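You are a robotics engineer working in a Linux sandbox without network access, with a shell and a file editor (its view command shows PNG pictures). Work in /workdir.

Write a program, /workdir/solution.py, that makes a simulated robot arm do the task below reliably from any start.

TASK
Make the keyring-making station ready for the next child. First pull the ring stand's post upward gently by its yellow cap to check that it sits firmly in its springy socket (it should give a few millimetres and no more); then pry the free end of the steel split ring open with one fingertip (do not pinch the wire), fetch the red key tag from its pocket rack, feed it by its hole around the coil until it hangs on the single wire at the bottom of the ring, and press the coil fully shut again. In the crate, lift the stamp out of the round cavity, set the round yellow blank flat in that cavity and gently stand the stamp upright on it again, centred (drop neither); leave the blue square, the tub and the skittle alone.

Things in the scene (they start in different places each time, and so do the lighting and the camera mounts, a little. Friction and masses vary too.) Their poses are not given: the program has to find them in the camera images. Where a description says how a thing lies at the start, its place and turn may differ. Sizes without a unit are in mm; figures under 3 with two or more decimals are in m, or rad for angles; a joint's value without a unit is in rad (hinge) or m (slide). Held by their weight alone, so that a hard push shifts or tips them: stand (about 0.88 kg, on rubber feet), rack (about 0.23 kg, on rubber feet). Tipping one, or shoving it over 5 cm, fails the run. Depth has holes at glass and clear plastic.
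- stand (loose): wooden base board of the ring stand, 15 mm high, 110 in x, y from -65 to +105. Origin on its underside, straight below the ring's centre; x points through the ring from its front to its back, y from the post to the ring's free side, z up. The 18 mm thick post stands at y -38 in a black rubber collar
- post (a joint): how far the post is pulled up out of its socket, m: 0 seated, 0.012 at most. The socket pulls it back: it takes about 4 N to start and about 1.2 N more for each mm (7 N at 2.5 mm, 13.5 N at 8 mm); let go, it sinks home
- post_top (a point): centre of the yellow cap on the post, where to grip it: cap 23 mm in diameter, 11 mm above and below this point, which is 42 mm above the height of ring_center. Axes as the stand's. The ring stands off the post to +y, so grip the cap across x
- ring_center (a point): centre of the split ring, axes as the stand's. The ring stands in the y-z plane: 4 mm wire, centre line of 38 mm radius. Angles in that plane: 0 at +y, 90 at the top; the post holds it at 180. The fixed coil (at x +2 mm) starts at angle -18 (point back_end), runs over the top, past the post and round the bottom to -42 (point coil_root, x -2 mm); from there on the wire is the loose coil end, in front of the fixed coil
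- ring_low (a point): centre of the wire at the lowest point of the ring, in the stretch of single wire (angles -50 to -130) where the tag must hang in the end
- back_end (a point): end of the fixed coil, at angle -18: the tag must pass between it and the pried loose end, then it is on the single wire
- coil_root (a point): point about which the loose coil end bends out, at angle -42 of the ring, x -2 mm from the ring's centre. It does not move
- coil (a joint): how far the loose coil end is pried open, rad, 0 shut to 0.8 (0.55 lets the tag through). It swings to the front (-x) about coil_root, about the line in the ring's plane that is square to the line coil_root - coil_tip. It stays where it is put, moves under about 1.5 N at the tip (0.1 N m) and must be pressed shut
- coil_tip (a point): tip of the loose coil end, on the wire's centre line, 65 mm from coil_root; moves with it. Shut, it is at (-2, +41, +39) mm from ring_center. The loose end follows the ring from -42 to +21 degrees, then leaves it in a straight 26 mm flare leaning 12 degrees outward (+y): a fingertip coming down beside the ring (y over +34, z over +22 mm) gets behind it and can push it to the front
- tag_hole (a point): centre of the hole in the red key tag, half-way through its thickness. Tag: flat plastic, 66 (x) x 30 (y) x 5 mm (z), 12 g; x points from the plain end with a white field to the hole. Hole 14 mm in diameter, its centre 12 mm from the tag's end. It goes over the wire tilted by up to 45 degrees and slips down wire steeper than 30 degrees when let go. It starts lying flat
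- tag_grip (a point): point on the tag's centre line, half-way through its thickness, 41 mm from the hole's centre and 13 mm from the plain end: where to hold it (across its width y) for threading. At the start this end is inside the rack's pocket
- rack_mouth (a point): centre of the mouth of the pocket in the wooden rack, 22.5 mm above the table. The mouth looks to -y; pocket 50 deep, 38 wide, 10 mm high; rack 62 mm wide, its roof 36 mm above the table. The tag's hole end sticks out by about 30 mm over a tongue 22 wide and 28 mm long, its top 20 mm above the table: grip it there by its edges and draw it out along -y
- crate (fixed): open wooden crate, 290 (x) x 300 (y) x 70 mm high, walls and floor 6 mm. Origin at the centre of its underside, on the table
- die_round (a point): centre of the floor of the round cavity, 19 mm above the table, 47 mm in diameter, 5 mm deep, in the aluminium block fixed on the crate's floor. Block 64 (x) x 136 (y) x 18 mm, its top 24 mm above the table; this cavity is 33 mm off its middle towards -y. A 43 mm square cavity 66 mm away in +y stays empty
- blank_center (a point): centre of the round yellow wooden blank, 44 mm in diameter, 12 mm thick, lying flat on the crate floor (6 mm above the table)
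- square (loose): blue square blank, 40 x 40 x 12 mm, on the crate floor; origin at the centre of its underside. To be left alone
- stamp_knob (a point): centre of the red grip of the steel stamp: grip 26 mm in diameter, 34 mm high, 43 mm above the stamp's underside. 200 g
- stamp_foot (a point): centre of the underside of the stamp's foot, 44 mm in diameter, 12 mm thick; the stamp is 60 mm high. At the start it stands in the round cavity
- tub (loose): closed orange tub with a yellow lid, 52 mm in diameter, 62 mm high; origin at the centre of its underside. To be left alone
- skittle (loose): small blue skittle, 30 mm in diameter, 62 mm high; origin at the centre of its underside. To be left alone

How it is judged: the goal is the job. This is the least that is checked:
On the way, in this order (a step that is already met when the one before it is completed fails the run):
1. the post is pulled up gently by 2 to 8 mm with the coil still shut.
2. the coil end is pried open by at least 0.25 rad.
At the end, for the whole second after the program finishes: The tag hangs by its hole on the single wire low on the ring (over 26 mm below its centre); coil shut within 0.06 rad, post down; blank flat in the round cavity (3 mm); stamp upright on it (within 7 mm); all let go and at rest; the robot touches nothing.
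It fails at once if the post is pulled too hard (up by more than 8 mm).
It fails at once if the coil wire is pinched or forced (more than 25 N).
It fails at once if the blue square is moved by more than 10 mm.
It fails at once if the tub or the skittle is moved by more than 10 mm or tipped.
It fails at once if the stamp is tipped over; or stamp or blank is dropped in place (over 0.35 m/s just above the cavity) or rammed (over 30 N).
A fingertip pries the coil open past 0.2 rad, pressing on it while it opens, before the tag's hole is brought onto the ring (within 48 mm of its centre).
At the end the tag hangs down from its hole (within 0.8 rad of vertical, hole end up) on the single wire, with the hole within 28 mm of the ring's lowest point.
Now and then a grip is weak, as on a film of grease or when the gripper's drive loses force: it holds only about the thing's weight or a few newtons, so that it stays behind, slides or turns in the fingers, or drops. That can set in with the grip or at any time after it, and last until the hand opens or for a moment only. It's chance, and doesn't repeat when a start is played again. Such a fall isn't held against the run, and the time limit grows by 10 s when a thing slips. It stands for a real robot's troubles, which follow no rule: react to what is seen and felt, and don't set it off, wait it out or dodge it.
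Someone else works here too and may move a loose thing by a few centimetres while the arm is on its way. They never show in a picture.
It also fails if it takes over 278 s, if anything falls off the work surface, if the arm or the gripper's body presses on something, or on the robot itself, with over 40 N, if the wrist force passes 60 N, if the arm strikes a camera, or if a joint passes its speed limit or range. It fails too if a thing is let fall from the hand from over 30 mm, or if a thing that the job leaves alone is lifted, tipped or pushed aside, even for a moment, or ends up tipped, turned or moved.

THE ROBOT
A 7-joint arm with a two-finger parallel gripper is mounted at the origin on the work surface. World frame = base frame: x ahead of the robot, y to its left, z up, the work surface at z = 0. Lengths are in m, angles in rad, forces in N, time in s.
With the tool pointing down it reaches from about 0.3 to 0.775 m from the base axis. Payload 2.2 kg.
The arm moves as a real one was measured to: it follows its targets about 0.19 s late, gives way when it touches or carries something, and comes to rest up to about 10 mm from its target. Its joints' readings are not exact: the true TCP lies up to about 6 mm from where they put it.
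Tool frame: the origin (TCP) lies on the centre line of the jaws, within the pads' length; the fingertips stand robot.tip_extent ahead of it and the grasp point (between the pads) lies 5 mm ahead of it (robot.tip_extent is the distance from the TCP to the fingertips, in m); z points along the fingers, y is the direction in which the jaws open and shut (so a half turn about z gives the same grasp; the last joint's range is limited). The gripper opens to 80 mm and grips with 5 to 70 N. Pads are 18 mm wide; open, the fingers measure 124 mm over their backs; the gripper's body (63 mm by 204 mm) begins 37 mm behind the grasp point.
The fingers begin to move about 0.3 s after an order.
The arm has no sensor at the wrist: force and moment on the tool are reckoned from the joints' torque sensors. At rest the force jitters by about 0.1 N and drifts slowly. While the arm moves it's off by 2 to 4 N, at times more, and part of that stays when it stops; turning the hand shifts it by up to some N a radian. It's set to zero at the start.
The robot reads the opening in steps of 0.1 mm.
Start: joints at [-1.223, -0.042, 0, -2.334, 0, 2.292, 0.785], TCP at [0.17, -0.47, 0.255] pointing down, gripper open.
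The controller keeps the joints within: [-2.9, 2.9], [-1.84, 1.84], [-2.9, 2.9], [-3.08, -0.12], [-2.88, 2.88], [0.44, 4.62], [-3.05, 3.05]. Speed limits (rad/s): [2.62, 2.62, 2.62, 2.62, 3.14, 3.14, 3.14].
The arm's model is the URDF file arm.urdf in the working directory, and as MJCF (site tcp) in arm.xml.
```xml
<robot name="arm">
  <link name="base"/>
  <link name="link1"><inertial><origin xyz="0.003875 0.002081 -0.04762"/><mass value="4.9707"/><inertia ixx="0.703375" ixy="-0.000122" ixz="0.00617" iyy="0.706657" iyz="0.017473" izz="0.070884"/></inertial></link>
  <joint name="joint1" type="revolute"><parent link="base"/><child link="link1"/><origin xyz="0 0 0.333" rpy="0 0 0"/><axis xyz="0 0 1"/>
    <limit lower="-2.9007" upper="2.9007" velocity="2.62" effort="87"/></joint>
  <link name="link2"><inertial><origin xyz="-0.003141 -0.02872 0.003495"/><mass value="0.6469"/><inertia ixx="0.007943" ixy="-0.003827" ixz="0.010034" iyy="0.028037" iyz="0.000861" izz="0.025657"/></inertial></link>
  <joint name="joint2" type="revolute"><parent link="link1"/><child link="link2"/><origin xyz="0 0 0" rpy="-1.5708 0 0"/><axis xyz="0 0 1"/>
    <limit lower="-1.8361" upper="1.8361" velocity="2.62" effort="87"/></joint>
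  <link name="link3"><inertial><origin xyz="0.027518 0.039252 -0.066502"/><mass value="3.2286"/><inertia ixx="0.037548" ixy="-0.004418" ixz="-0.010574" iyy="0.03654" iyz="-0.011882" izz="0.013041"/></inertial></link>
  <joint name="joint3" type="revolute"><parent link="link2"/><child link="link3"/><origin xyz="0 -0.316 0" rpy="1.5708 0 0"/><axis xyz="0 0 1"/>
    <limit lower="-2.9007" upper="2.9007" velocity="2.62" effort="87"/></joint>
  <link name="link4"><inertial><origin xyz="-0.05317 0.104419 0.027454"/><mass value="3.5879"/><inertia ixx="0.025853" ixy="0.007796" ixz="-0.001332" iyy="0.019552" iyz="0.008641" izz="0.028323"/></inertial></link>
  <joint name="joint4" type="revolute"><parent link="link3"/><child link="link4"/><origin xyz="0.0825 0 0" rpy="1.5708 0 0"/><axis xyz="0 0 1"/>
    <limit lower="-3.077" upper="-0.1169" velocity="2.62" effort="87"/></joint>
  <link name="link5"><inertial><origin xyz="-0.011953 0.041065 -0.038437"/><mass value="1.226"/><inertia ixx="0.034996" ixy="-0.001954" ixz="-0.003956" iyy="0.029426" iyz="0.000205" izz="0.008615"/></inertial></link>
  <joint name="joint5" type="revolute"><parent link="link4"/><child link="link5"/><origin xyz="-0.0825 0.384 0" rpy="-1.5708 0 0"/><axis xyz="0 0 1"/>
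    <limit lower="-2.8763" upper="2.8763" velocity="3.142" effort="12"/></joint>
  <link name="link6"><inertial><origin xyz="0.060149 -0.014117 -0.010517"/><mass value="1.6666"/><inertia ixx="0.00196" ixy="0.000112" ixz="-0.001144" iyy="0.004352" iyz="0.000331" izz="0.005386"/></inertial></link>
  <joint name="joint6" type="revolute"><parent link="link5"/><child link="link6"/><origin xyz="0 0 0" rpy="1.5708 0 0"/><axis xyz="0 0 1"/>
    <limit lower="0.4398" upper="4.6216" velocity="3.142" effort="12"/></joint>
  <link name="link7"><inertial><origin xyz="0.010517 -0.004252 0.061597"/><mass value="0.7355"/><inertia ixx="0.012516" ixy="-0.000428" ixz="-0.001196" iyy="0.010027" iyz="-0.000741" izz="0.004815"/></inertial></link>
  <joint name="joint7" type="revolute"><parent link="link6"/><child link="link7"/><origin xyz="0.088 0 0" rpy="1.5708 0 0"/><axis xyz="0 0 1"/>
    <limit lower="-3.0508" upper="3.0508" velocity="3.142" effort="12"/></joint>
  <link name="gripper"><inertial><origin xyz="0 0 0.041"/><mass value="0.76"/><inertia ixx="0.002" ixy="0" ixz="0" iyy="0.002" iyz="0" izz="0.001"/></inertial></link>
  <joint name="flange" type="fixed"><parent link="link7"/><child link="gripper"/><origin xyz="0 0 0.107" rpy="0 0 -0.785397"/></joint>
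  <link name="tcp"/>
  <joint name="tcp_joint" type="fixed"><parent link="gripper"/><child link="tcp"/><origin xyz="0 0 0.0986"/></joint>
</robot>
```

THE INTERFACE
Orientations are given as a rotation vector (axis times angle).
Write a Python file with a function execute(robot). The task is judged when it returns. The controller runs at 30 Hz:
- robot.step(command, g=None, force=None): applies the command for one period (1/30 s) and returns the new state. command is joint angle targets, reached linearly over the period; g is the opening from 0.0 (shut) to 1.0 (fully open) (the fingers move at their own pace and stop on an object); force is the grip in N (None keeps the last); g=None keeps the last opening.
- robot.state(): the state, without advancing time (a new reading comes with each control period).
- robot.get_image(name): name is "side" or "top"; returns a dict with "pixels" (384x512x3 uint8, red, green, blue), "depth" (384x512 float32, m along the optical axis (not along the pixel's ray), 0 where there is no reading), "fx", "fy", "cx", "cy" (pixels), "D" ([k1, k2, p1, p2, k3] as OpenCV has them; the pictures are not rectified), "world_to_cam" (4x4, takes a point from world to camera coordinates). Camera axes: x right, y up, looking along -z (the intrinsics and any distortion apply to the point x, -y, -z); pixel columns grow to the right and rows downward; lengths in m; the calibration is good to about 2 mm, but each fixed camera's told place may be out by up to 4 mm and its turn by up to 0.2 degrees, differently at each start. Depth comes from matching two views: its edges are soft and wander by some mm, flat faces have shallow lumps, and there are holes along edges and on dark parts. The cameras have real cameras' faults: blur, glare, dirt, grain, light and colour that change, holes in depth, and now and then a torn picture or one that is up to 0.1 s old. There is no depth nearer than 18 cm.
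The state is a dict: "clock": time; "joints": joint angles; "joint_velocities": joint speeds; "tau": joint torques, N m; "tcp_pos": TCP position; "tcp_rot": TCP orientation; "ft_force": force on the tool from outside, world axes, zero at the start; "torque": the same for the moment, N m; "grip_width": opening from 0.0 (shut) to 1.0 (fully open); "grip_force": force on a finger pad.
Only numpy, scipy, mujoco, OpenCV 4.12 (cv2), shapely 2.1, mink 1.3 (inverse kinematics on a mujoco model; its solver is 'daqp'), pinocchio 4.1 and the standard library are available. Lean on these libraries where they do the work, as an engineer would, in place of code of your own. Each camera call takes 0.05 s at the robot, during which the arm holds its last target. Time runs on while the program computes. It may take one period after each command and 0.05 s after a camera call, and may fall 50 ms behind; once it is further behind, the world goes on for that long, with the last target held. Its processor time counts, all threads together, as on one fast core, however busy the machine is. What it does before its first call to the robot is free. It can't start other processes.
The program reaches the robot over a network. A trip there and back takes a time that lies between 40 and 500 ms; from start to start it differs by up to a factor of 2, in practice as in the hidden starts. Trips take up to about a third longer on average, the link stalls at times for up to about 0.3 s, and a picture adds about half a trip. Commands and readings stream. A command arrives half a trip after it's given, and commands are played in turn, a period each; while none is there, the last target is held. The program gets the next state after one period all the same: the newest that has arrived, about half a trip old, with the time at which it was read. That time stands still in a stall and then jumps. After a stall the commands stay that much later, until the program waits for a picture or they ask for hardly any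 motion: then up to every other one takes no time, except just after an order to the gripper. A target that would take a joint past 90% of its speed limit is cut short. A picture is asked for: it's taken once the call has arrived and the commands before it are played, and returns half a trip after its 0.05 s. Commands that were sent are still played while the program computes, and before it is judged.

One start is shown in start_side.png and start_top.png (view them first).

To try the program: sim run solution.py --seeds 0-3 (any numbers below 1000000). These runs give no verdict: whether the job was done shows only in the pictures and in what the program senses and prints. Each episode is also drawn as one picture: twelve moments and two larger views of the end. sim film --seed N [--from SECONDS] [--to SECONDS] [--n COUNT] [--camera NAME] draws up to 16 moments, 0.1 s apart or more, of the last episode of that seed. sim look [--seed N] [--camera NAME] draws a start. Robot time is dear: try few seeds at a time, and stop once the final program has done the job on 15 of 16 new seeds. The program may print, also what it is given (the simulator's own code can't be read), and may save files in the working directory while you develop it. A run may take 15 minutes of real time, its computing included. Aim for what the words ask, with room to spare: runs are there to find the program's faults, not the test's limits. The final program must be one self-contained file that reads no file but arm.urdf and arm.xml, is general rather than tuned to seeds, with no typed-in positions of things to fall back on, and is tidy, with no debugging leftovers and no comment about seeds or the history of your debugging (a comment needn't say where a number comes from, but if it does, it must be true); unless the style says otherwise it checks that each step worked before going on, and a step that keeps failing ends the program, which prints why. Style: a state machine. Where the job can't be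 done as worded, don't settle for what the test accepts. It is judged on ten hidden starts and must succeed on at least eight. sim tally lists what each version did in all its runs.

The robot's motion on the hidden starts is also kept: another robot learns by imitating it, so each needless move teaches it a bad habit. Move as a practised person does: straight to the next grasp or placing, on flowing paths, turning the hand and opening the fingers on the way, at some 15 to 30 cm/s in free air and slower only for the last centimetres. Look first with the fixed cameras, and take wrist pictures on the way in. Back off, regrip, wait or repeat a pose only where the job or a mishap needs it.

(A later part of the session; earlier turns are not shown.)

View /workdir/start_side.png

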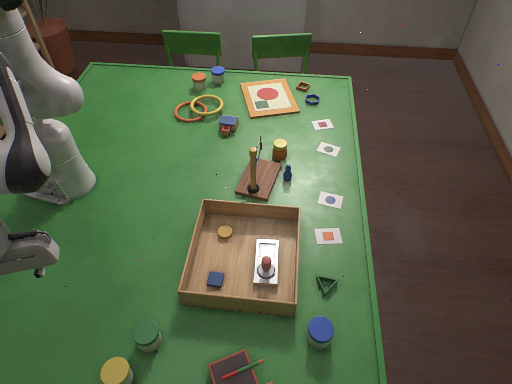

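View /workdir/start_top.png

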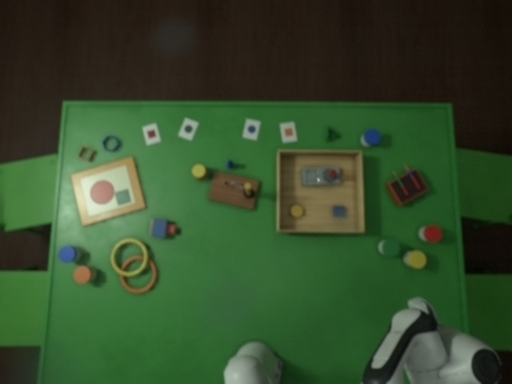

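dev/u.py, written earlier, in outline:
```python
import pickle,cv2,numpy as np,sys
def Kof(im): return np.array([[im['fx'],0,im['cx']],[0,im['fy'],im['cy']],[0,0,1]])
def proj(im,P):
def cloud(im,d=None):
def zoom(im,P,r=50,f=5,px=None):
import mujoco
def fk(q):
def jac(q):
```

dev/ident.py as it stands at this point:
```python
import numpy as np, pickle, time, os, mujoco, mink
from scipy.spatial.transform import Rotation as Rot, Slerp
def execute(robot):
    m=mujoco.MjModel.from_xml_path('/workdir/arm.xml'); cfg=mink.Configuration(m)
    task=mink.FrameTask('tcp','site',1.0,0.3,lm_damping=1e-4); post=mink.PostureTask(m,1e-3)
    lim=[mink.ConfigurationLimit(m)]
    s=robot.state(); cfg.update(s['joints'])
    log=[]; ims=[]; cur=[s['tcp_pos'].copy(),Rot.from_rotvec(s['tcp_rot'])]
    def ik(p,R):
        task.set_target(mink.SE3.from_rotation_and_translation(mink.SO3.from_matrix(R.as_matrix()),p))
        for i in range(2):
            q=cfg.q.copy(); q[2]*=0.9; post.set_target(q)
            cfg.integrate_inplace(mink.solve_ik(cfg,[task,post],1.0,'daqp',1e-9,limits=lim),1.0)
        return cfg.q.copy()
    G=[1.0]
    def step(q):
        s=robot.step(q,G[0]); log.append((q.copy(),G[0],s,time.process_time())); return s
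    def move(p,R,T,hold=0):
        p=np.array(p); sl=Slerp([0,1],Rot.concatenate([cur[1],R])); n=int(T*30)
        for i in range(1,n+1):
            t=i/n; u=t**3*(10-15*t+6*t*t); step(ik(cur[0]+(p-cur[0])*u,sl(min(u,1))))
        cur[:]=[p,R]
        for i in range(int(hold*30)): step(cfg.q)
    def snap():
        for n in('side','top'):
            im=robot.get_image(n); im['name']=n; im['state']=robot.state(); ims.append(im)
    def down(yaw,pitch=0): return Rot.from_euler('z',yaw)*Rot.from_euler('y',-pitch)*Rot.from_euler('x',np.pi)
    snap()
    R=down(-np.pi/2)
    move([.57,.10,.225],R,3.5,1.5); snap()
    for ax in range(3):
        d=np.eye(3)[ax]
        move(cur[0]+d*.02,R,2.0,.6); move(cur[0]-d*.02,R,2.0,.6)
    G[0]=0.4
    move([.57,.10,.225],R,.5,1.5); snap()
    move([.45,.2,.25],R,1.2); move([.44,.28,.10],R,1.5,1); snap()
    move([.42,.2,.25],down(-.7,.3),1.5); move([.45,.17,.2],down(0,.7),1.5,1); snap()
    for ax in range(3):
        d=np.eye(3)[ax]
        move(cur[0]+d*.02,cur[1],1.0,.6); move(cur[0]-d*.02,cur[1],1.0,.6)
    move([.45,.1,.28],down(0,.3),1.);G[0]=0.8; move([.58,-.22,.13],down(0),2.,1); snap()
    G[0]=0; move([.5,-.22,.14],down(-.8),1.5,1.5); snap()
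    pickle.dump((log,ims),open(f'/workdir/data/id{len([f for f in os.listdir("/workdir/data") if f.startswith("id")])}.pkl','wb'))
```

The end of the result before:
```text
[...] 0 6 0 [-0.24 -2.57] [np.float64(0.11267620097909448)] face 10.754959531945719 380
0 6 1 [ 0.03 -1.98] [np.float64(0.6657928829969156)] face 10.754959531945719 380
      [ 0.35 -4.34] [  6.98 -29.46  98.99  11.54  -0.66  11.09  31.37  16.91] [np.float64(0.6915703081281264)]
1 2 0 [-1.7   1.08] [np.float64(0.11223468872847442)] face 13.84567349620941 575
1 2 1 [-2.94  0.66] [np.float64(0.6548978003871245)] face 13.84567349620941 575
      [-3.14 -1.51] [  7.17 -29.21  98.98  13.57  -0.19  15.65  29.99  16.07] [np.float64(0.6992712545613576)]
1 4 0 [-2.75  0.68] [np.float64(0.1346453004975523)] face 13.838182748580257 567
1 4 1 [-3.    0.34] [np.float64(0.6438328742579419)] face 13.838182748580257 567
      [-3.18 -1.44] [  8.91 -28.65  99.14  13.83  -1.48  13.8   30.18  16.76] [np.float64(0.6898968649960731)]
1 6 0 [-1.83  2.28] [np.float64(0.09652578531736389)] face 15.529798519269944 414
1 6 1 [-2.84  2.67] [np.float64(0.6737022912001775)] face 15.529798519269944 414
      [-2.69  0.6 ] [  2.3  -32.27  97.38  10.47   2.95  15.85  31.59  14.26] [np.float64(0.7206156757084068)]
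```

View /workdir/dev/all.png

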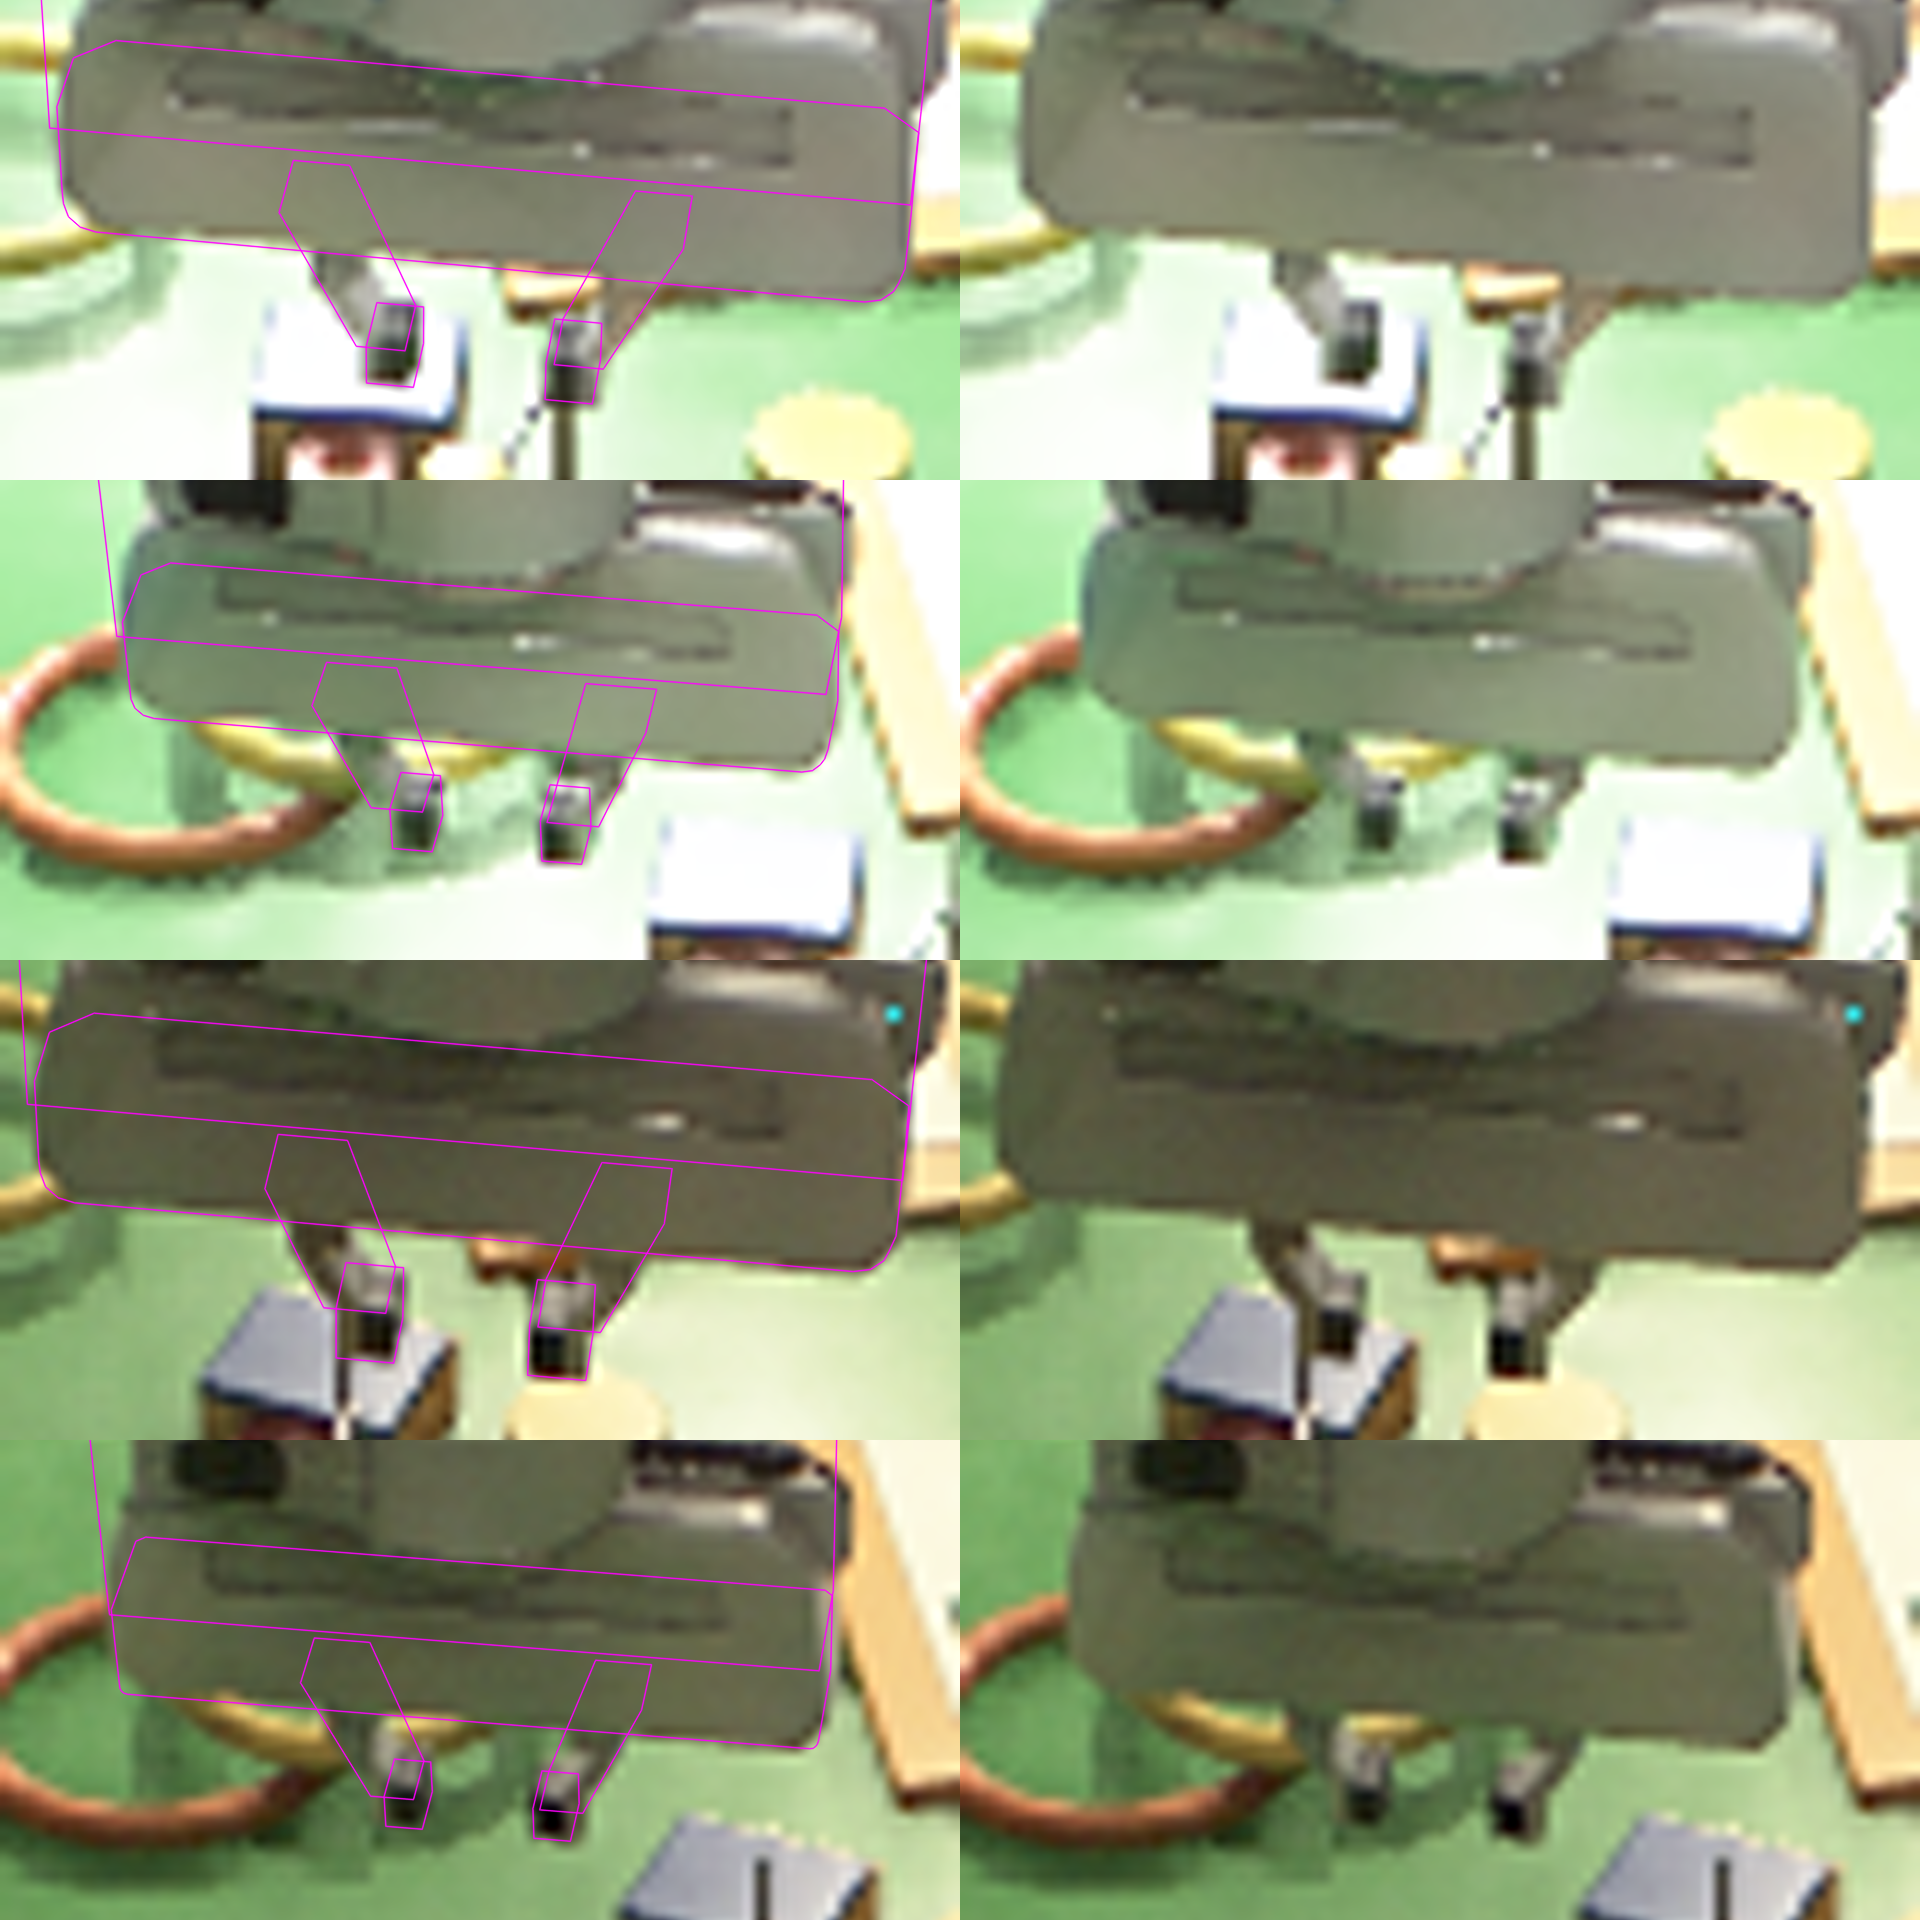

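```bash
cd /workdir; cat > src/c_arm.py <<'E'

# ---------------------------------------------------------------- arm

def tool_pose(p, yaw, tilt=None):
    """Tool pose that points down with its x axis at `yaw`, then is tilted by the matrix `tilt`."""
    R = turn(Z, yaw) @ np.diag([1., -1, -1])
    return Pose(p, R if tilt is None else tilt @ R)


def to_coordinates(pose):
    """Position, yaw and tilt vector.  Yaw is unwrapped so as to keep the last joint in its range."""
    axis = np.cross(-Z, pose.R[:, 2])
    tilt = axis / (norm(axis) + 1e-12) * np.arccos(np.clip(-pose.R[2, 2], -1, 1))
    middle = np.arctan2(pose.p[1], pose.p[0]) + np.pi / 4
    yaw = Pose(R=turn(tilt, -1) @ pose.R).yaw
    return np.r_[pose.p, middle + (yaw - middle + np.pi) % (2 * np.pi) - np.pi, tilt[:2]]


def from_coordinates(c):
    return tool_pose(c[:3], c[3], turn((c[4], c[5], 0), 1))


def wrist_angle(pose):
    """About where the last joint stands in this pose."""
    return np.arctan2(pose.p[1], pose.p[0]) + np.pi / 4 - to_coordinates(pose)[3]


class Arm:
    """Moves the tool.  Poses are as the cameras see them; `offset` is seen less reported position."""
    # The arm's own controller and friction, fitted to its recorded motion.
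    JOINT_STIFFNESS = np.array([54, 54, 45, 25.5, 24, 39, 7.2])
    TOOL_STIFFNESS = np.repeat([325, 9.5], 3)
    JOINT_DAMPING = np.array([7.5, 11, 4.9, 5.1, 2.9, 3.2, 0.9])
    TOOL_DAMPING = np.repeat([27, 1.2], 3)
    FRICTION = np.array([0.83, 1.24, 0.66, 0.78, 0.60, 1.09, 0.25])
    BIAS = np.array([-0.02, 0.28, -0.11, 0.32, -0.02, -0.03, -0.03])
    TURN_RATE = 4.0  # rad turned in the time that 1 m of travel takes

    def __init__(self, robot, model):
        self.robot, self.model = robot, model
        self.state = robot.state()
        self.reference = mink.Configuration(model, np.array(self.state['joints']))
        self.reach = mink.FrameTask('tcp', 'site', position_cost=1.0, orientation_cost=0.3, lm_damping=1e-4)
        self.elbow = mink.PostureTask(model, cost=[1e-3, 1e-3, 1e-2, 1e-3, 1e-3, 1e-3, 1e-3])
        self.limits = [mink.ConfigurationLimit(model, min_distance_from_limits=0.07)]
        self.target = self.reported()
        self.offset = np.zeros(3)
        self.lag = 10
        self.opening, self.grip_force = MAX_OPENING, 20.0
        self.push = np.zeros(3)  # force that the tool is to bear on what it holds or touches
        self.stiff = np.eye(3)  # projects onto the directions in which position errors are corrected
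        self.trim, self.speed, self.slip = np.zeros(7), np.zeros(7), np.zeros(7)
        self.sent = deque([(self.target, np.zeros(6))] * 40, maxlen=40)
        self.states = deque([self.state], maxlen=30)
        self.error = np.zeros(6)

    def reported(self):
        return Pose(self.state['tcp_pos'], turn(self.state['tcp_rot'], 1))

    def tool(self):
        return self.reported().moved(self.offset)

    def aim(self):
        return self.target.moved(self.offset)

    def width(self):
        return self.state['grip_width'] * MAX_OPENING

    def force(self, count=5):
        return np.mean([s['ft_force'] for s in list(self.states)[-count:]], 0)

    def drift(self, count=5):
        """How far the tool has moved over the last readings."""
        recent = list(self.states)[-count - 1:]
        stalled = recent[-1]['clock'] - recent[0]['clock'] < (count - 1) * DT
        return np.inf if stalled else norm(recent[-1]['tcp_pos'] - recent[0]['tcp_pos'])

    def skeleton(self):
        """Points along the arm, for telling it from other things in a picture."""
        joints = np.vstack([self.reference.data.xanchor, self.reference.data.site_xpos[0] - 0.1 * self.target.R[:, 2]])
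        return np.vstack([np.linspace(a, b, 5) for a, b in zip(joints[:-1], joints[1:])])

    def solve(self, pose):
        goal = mink.SE3.from_rotation_and_translation(mink.SO3.from_matrix(pose.R), pose.p)
        self.reach.set_target(goal)
        posture = self.reference.q
        posture[2] *= 1 - min(0.1, 0.5 * np.abs(self.speed).max())
        for _ in range(2):
            self.elbow.set_target(posture)
            move = mink.solve_ik(self.reference, [self.reach, self.elbow], 1.0, 'daqp', 1e-9, limits=self.limits)
            self.reference.integrate_inplace(move, 1.0)
        return self.reference.q

    def correct(self, jacobian):
        """Trims the targets by the error against what was asked a network trip ago."""
        now = self.reported()
        window = list(self.sent)[-self.lag - 9:-self.lag + 2]
        distances = [norm(now.p - pose.p) for pose, _ in window]
        asked, trim_then = window[len(window) - 1 - int(np.argmin(distances[::-1]))]
        self.error = np.r_[asked.p - now.p, turn_between(now.R, asked.R)]
        if norm(window[-1][0].p - window[0][0].p) > 0.03 or np.abs(self.speed).max() > 0.35:
            self.trim *= 0.9
            return
        dead = np.repeat([0.15 * MM, 0.003], 3)
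        error = self.error - np.clip(self.error, -dead, dead)
        most = np.repeat([6 * MM, 0.03], 3)
        change = np.clip(trim_then + error, -most, most) - jacobian @ self.trim
        change[:3] = self.stiff @ change[:3]
        self.trim += 0.12 * np.linalg.pinv(jacobian, 1e-2) @ change

    def tick(self, target=None):
        """One control period."""
        before = self.reference.q + self.trim
        speed = np.zeros(7)
        if target is not None:
            self.target, q = target, self.reference.q
            speed = (self.solve(target) - q) / DT
        jacobian = np.zeros((6, 7))
        mujoco.mj_jacSite(self.model, self.reference.data, jacobian[:3], jacobian[3:], 0)
        self.correct(jacobian)
        q = self.reference.q + self.trim
        self.slip = np.clip(self.slip + np.clip((q - before) / 0.0004, -0.5, 0.5), -1, 1)
        inertial = np.zeros(7)
        mujoco.mj_forward(self.model, self.reference.data)
        mujoco.mj_mulM(self.model, self.reference.data, inertial, (speed - self.speed) / DT)
        self.speed = speed
        torque = (0.95 * self.FRICTION * self.slip - self.BIAS + 0.8 * inertial + self.JOINT_DAMPING * speed
                  + jacobian.T @ (self.TOOL_DAMPING * (jacobian @ speed) + np.r_[self.push, 0, 0, 0]))
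        stiffness = np.diag(self.JOINT_STIFFNESS) + jacobian.T * self.TOOL_STIFFNESS @ jacobian
        command = np.clip(q + np.linalg.solve(stiffness, torque), *(self.model.jnt_range + (0.02, -0.02)).T)
        self.sent.append((self.target, jacobian @ self.trim))
        self.state = self.robot.step(command, self.opening / MAX_OPENING, self.grip_force)
        self.states.append(self.state)

    def move(self, *legs, until=None, ease=0.5):
        """Flows through legs of (pose, speed).  Stops early, and returns True, once `until()` holds."""
        knots = np.array([to_coordinates(self.target)] + [to_coordinates(p.moved(-self.offset)) for p, _ in legs])
        steps = np.diff(knots, axis=0)
        lengths = np.maximum(np.linalg.norm(steps[:, :3], axis=1), np.linalg.norm(steps[:, 3:], axis=1) / self.TURN_RATE / 3)
        durations = np.maximum(lengths / [speed for _, speed in legs], np.linalg.norm(steps[:, 3:], axis=1) / 1.1)
        times = np.r_[0, np.cumsum(durations + 1e-6)]
        kernel = np.hanning(int(ease / DT) + 2)[1:-1]
        clock = np.arange(1 - len(kernel), np.ceil(times[-1] / DT) + len(kernel)) * DT
        path = [np.convolve(np.interp(clock, times, column), kernel / kernel.sum(), 'valid') for column in knots.T]
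        for coordinates in np.transpose(path)[1:]:
            self.tick(from_coordinates(coordinates))
            if until is not None and until():
                return True
        return False

    def wait(self, seconds, until=None):
        for _ in range(round(seconds / DT)):
            self.tick()
            if until is not None and until():
                return True
        return False

    def settle(self, tolerance=0.8 * MM, patience=2.0):
        """Waits until the tool rests at its target."""
        def there():
            return norm(self.stiff @ (self.target.p - self.state['tcp_pos'])) < tolerance and self.drift(3) < tolerance / 2
        return self.wait(patience, there)

    def grip(self, opening, force=None):
        self.opening, self.grip_force = opening, force or self.grip_force

    def wait_for_fingers(self):
        """Waits until the fingers have arrived or have stopped on something; returns the opening."""
        def done():
            recent = list(self.states)[-4:]
            still = recent[-1]['clock'] - recent[0]['clock'] > 2 * DT and np.ptp([s['grip_width'] for s in recent]) < 0.003
            return abs(self.width() - self.opening) < 1 * MM or (still and self.state['grip_force'] > 0.5 * self.grip_force)
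        self.wait(2.2, done)
        return self.width()

E
cat > dev/fake.py <<'E'
"""Private stand-in for the robot, built from the task text and the fitted arm."""
import numpy as np, mujoco, collections, re
from scipy.spatial.transform import Rotation
def f(a): return ' '.join(f'{x:.5f}' for x in np.ravel(a))
def scene(P):
    mm=1e-3; s=''
    R=38
    def pt(a,x): return np.array([x,R*np.cos(np.radians(a)),R*np.sin(np.radians(a))])*mm
    fx=[pt(a,x) for a,x in zip(np.linspace(-18,318,29),np.linspace(2,-2,29))]
    root=pt(-42,-2); tip=np.array([-2,41,39])*mm; ls=[pt(a,-2)-root for a in np.linspace(-42,21,6)]+[tip-root]
    ax=np.cross([1,0,0],tip-root); ax/=np.linalg.norm(ax)
    cap=lambda L,n:''.join(f'<geom name="{n}{i}" type="capsule" size=".002" fromto="{f(a)} {f(b)}" mass=".001" friction="{P["mu_wire"]}" contype="2" conaffinity="1"/>' for i,(a,b) in enumerate(zip(L[:-1],L[1:])))
    x,y,a=P['stand']
    s+=f'''<body name="stand" pos="{x} {y} 0" euler="0 0 {a}"><freejoint/><geom name="board" type="box" size=".055 .085 .0075" pos="0 .02 .0075" mass="{P['mass']-.08}" friction="1"/>
    <body name="ring" pos="0 0 .135" gravcomp="1"><joint name="post" type="slide" axis="0 0 1" range="0 .012" stiffness="1200" springref="-.00333" damping="15" solreflimit=".004 1"/>
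    <geom name="postg" type="cylinder" size=".009 .07" pos="0 -.038 -.04" mass=".04" contype="2" conaffinity="1"/><geom name="cap" type="cylinder" size=".0115 .011" pos="0 -.038 .042" mass=".005" contype="2" conaffinity="1"/>{cap(fx,'fix')}
    <body name="coil" pos="{f(root)}"><joint name="coil" axis="{f(ax)}" range="0 .8" frictionloss=".1" damping=".005" armature="2e-4" solreflimit=".004 1" solimpfriction=".99 .999 .001"/>{cap(ls,'loose')}</body></body></body>'''
    x,y,a=P['rack']
    bx=lambda xs,ys,zs,e='':f'<geom type="box" size="{f(np.diff([xs,ys,zs])*mm/2)}" pos="{f(np.mean([xs,ys,zs],1)*mm)}" {e}/>'
    s+=f'<body name="rack" pos="{x} {y} 0" euler="0 0 {a}"><freejoint/>'+bx((-31,31),(0,56),(0,20),'mass=".17" friction=".5"')+bx((-11,11),(-28,0),(0,20),'mass=".02" friction=".5"')+''.join(bx(*k,'mass=".01" friction=".4"') for k in[((-31,-19),(0,56),(20,30)),((19,31),(0,56),(20,30)),((-19,19),(50,56),(20,30)),((-31,31),(0,56),(30,36))])+'</body>'
    h=np.array([x,y])+np.array([np.sin(a),-np.cos(a)])*(P['out']-.012)
    e='friction=".3" mass=".0005"'
    g=bx((-54,-7),(-15,15),(-2.5,2.5),'friction=".3" mass=".009"')+bx((7,12),(-15,15),(-2.5,2.5),e)+bx((-7,7),(7,15),(-2.5,2.5),e)+bx((-7,7),(-15,-7),(-2.5,2.5),e)
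    for k in range(4):
        t=np.pi/4+k*np.pi/2; g+=f'<geom type="box" size=".0015 .003 .0025" pos="{.0085*np.cos(t)} {.0085*np.sin(t)} 0" euler="0 0 {t}" {e.replace(".0005",".0001")}/>'
    s+=f'<body name="tag" pos="{f(h)} .0226" euler="0 0 {a-np.pi/2}"><freejoint/>{g}</body>'
    x,y,a=P['crate']
    s+=f'<body name="crate" pos="{x} {y} 0" euler="0 0 {a}">'+''.join(bx(*k,'friction=".5"') for k in[((-145,145),(-150,150),(0,6)),((-145,-139),(-150,150),(6,70)),((139,145),(-150,150),(6,70)),((-145,145),(-150,-144),(6,70)),((-145,145),(144,150),(6,70))])+'</body>'
    x,y,a=P['die']
    g=bx((-32,32),(-35,101),(6,19),'friction=".4"')+bx((-32,32),(24,44),(19,24),'friction=".4"')
    for k in range(20):
        t=k*np.pi/10; g+=f'<geom type="box" size=".004 .005 .0025" pos="{.0275*np.cos(t)} {.0275*np.sin(t)} .0215" euler="0 0 {t}" friction=".4"/>'
    s+=f'<body name="die" pos="{x} {y} 0" euler="0 0 {a}">{g}</body>'
    s+=f'<body name="stamp" pos="{x} {y} .019"><freejoint/><geom type="cylinder" size=".022 .006" pos="0 0 .006" mass=".14" friction=".4"/><geom type="cylinder" size=".007 .007" pos="0 0 .019" mass=".02"/><geom type="cylinder" size=".013 .017" pos="0 0 .043" mass=".04"/></body>'
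    s+=f'<body name="blank" pos="{f(P["blank"])} .006"><freejoint/><geom type="cylinder" size=".022 .006" pos="0 0 .006" mass=".012" friction=".4"/></body>'
    s+=f'<body name="square" pos="{f(P["square"])} .006" euler="0 0 .4"><freejoint/><geom type="box" size=".02 .02 .006" pos="0 0 .006" mass=".012"/></body>'
    s+=f'<body name="tub" pos="{f(P["tub"])} 0"><freejoint/><geom type="cylinder" size=".026 .031" pos="0 0 .031" mass=".1"/></body>'
    return s
def build(P):
    x=open('/workdir/arm.xml').read()
    hull=np.array([(a*18,b*100,z) for a in(-1,1) for b in(-1,1) for z in(66,-4)]+[(31.5*np.cos(t),31.5*np.sin(t),0) for t in np.arange(8)*np.pi/4])*1e-3
    fing=np.array([(a*9,y,z) for a in(-1,1) for y,z in((1,95),(1,112),(9,112),(13,95))]+[(a*10.5,y,62) for a in(-1,1) for y in(6,22)])*1e-3
    h='<geom name="hand" type="mesh" mesh="hand" mass="0" contype="4" conaffinity="3"/><geom name="wrist" type="cylinder" size=".044 .06" pos="0 0 -.06" mass="0" contype="4" conaffinity="3"/>'
    for n,e in(('L',0),('R',np.pi)):
        h+=f'<body name="f{n}" euler="0 0 {e}" gravcomp="1"><joint name="f{n}" type="slide" axis="0 1 0" range="0 .04" damping="30" armature=".1"/><geom name="fin{n}" type="mesh" mesh="fing" mass=".015" contype="4" conaffinity="3"/><geom name="pad{n}" type="box" size=".0088 .002 .0088" pos="0 .002 .1034" mass=".001" friction="1 .005" condim="4" contype="4" conaffinity="3"/></body>'
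    x=x.replace('<site name="tcp" pos="0 0 0.0986"/>','<site name="tcp" pos="0 0 0.0986"/>'+h)
    x=x.replace('<worldbody>',f'<option timestep="{1/960}" integrator="implicitfast" cone="elliptic" impratio="10" noslip_iterations="2"><flag multiccd="enable"/></option><default><geom solref=".004 1" solimp=".95 .99 .001"/></default><asset><mesh name="hand" vertex="{f(hull)}"/><mesh name="fing" vertex="{f(fing)}"/></asset><worldbody><geom name="table" type="plane" size="2 2 .1" friction=".6"/>')
    x=x.replace('</worldbody>',(scene(P) if P.get('stand') is not None else '')+'</worldbody><equality><joint joint1="fL" joint2="fR" solref=".003 1" solimp=".99 .999 .001"/></equality>')
    return mujoco.MjModel.from_xml_string(x)
class Fake:
    tip_extent=.0136
    def __init__(s,P,seed=0,trip=.24,mis=.06):
        s.P=P; s.rng=r=np.random.default_rng(seed); s.m=m=build(P); s.d=d=mujoco.MjData(m); s.trip=trip
        x=np.load('/workdir/dev/armfit.npy')
        s.Kq=x[:7];s.Kx=np.repeat(x[7:9],3);s.Dx=np.repeat(x[16:18],3);s.b=x[25:32]+r.normal(0,mis,7)*x[18:25]
        m.dof_frictionloss[:7]=x[18:25]*(1+r.normal(0,mis,7)); m.dof_damping[:7]=x[9:16]; m.dof_solref[:7]=[.01,1]; m.dof_solimp[:7]=[.99,.999,.001,.5,2]
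        d.qpos[:7]=[-1.223,-.042,0,-2.334,0,2.292,.785]; d.qpos[7:9]=.04; mujoco.mj_forward(m,d)
        s.cmd=d.qpos[:7].copy(); s.queue=collections.deque(); s.hist=collections.deque(); s.gq=collections.deque(); s.g=1.; s.gf=20; s.gp=.04; s.J=np.zeros((6,m.nv)); s.fe=np.zeros(3); s.log=[]; s.stall=0; s.weak=1; s.hook=None
        s.hb=[m.body(n).id for n in('gripper','fL','fR')]; s.peak={}; s.read()
    def read(s):
        d=s.d; m=s.m; F=np.zeros(3); w=np.zeros(6); gf=0; pk=collections.Counter()
        for i in range(d.ncon):
            c=d.contact[i]; b=m.geom_bodyid[[c.geom1,c.geom2]]; mujoco.mj_contactForce(m,d,i,w); v=c.frame.reshape(3,3).T@w[:3]
            F+=v*(int(b[1] in s.hb)-int(b[0] in s.hb)); gf+=w[0]/2*(b[0] in s.hb[1:] or b[1] in s.hb[1:])
            pk['-'.join(sorted(m.body(k).name for k in b))]+=w[0]
        for k,v in pk.items(): s.peak[k]=max(s.peak.get(k,0),v)
        s.pk=pk; mv=min(1,np.abs(d.qvel[:7]).max()/.02); s.fe+=mv*(-s.fe*.04+s.rng.normal(0,.3,3)); s.F=F
        s.hist.append(dict(clock=d.time,joints=d.qpos[:7]+s.rng.normal(0,3e-5,7),joint_velocities=d.qvel[:7].copy(),tcp_pos=d.site_xpos[0].copy(),tcp_rot=Rotation.from_matrix(d.site_xmat[0].reshape(3,3)).as_rotvec(),ft_force=F+s.fe+s.rng.normal(0,.1,3),torque=np.zeros(3),grip_width=round(d.qpos[7:9].sum(),4)/.08,grip_force=gf))
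    def period(s):
        m,d=s.m,s.d; new=s.cmd
        if s.stall>0: s.stall-=1
        else:
            if s.rng.random()<.003: s.stall=s.rng.integers(3,9)
            for _ in range(2):
                if s.queue and s.queue[0][0]<=d.time+1e-6:
                    t,new,g,gf=s.queue.popleft(); s.gq.append((d.time+.3,g,gf))
                    if np.abs(new-s.cmd).max()>5e-4: break
        while s.gq and s.gq[0][0]<=d.time: _,s.g,s.gf=s.gq.popleft()
        for i in range(32):
            c=s.cmd+(new-s.cmd)*(i+1)/32; mujoco.mj_step1(m,d)
            if i%4==0: mujoco.mj_jacSite(m,d,s.J[:3],s.J[3:],0); J=s.J[:,:7]
            e=c-d.qpos[:7]
            d.qfrc_applied[:7]=s.Kq*e+J.T@(s.Kx*(J@e)-s.Dx*(J@d.qvel[:7]))+d.qfrc_bias[:7]+s.b
            s.gp+=np.clip(s.g*.04-s.gp,-.045/960,.045/960); q=d.qpos[7:9].mean(); lim=s.gf*s.weak; s.gp=np.clip(s.gp,q-s.gf/2e4,q+s.gf/2e4)
            d.qfrc_applied[7:9]=np.clip(2e4*(s.gp-q),-lim,s.gf); mujoco.mj_step2(m,d)
        s.cmd=new; s.read()
        if s.hook: s.hook(s)
    def state(s):
        while len(s.hist)>1 and s.hist[1]['clock']<=s.d.time-s.trip/2 and s.stall==0: s.hist.popleft()
        return s.hist[0]
    def step(s,c,g=None,force=None):
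        s.queue.append((s.d.time+s.trip/2+.04,np.array(c),g,force)); s.period(); return s.state()
    def get_image(s,name):
        t=s.d.time
        while s.queue or s.d.time<t+.05+1.5*s.trip: s.period()
        return None
E
cat > dev/ta.py <<'E'
import sys,time; sys.path.insert(0,'dev')
exec(''.join(open(f'src/{n}.py').read() for n in('a_head','c_arm')))
from fake import Fake
from u import plot
np.set_printoptions(precision=2,suppress=True,linewidth=170)
def script(a,say):
    R=lambda p,y=np.pi/2,t=None:tool_pose(p,y,t)
    def go(*l):
        a.move(*l); t=a.state['clock']; ok=a.settle(); say(ok,round(a.state['clock']-t,2),(a.target.p-a.state['tcp_pos'])*1e3,turn_between(a.target.R,a.reported().R)*1e3)
    go((R([.57,.1,.225]),.28))
    go((R([.573,.098,.2]),.04)); a.wait(1.5)
    go((R([.573,.098,.22]),.08),(R([.585,.18,.22]),.15),(R([.585,.18,.2]),.04))
    go((R([.54,.18,.19]),.025))
    go((R([.45,.17,.2],np.pi,turn(Y,-.7)),.2))
    go((R([.452,.168,.2],np.pi,turn(Y,-.7)),.02))
    go((R([.46,.168,.17],np.pi,turn(Y,-.7)),.02),(R([.46,.18,.13],np.pi-.7,turn(Z,-.7)@turn(Y,-.7)@turn(Z,.7)),.02)); a.wait(1.5)
if __name__=='__main__':
  pan=[]
  for seed,trip in((0,.24),(1,.15),(2,.45)):
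    r=Fake({},seed,trip); a=Arm(r,mujoco.MjModel.from_xml_path('arm.xml')); a.lag=round(trip*30)+3; L=[]
    tick=a.tick
    def t2(x=None): tick(x); L.append(np.r_[a.error[:3]*1e3,a.error[3:]*1e3,a.slip])
    a.tick=t2; t=time.process_time(); script(a,print); L=np.array(L); print((time.process_time()-t)/len(L))
    t=np.arange(len(L))/30; pan+=[('err',t,np.clip(L[:,:3],-4,4)),('rot',t,np.clip(L[:,3:6],-15,15)),('slip',t,L[:,6:])]
  plot(pan)
E
export OMP_NUM_THREADS=1 OPENBLAS_NUM_THREADS=1;  python dev/ta.py
```

View /workdir/dev/all.png

```text
False 2.13 [ 2.98 -1.77 -1.39] [ 0.73 -1.27 -8.11]
True 2.0 [ 0.23 -0.06 -0.65] [ 0.42 -1.1   2.41]
True 0.23 [-0.13 -0.    0.76] [ 0.04 -2.07 -0.14]
True 0.43 [ 0.04 -0.06  0.17] [ 0.37 -2.34  0.05]
True 0.8 [ 0.14 -0.49 -0.09] [ 3.65  1.34 -4.14]
True 0.23 [-0.15  0.11  0.05] [ 2.65  2.66 -2.69]
True 0.2 [ 0.15 -0.17  0.3 ] [-1.25  1.63 -2.58]
0.001463159778215223
True 1.93 [ 0.36  0.54 -0.42] [-0.35 -0.8  -1.08]
True 0.4 [-0.14  0.05  0.7 ] [-0.6  -0.02 -2.11]
True 1.77 [ 0.05 -0.77 -0.09] [ 0.39 -0.98  0.26]
True 0.13 [ 0.16  0.04 -0.11] [ 0.27 -0.59  0.65]
True 0.6 [ 0.17 -0.67 -0.13] [ 1.65 -0.36 -1.81]
True 0.17 [ 0.16  0.14 -0.09] [ 4.15  1.22 -7.42]
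True 0.3 [-0.05 -0.1  -0.01] [1.38 0.97 3.23]
0.0014816728726287265
False 2.0 [ 0.71  1.08 -0.69] [ 0.35 -1.18 -0.81]
True 0.47 [ 0.31 -0.18  0.18] [ 0.71 -1.07 -0.64]
True 1.23 [ 0.03 -0.55 -0.46] [ 0.19 -1.93 -0.57]
True 0.57 [ 0.17 -0.42  0.14] [ 0.59 -0.8  -0.16]
True 1.27 [-0.32 -0.29 -0.62] [ 1.45 -0.6  -2.53]
True 0.43 [0.3  0.37 0.4 ] [ 0.52 -0.16 -3.05]
True 0.4 [ 0.04 -0.21  0.2 ] [ 1.92  0.44 -0.21]
0.0014661868971354165
```

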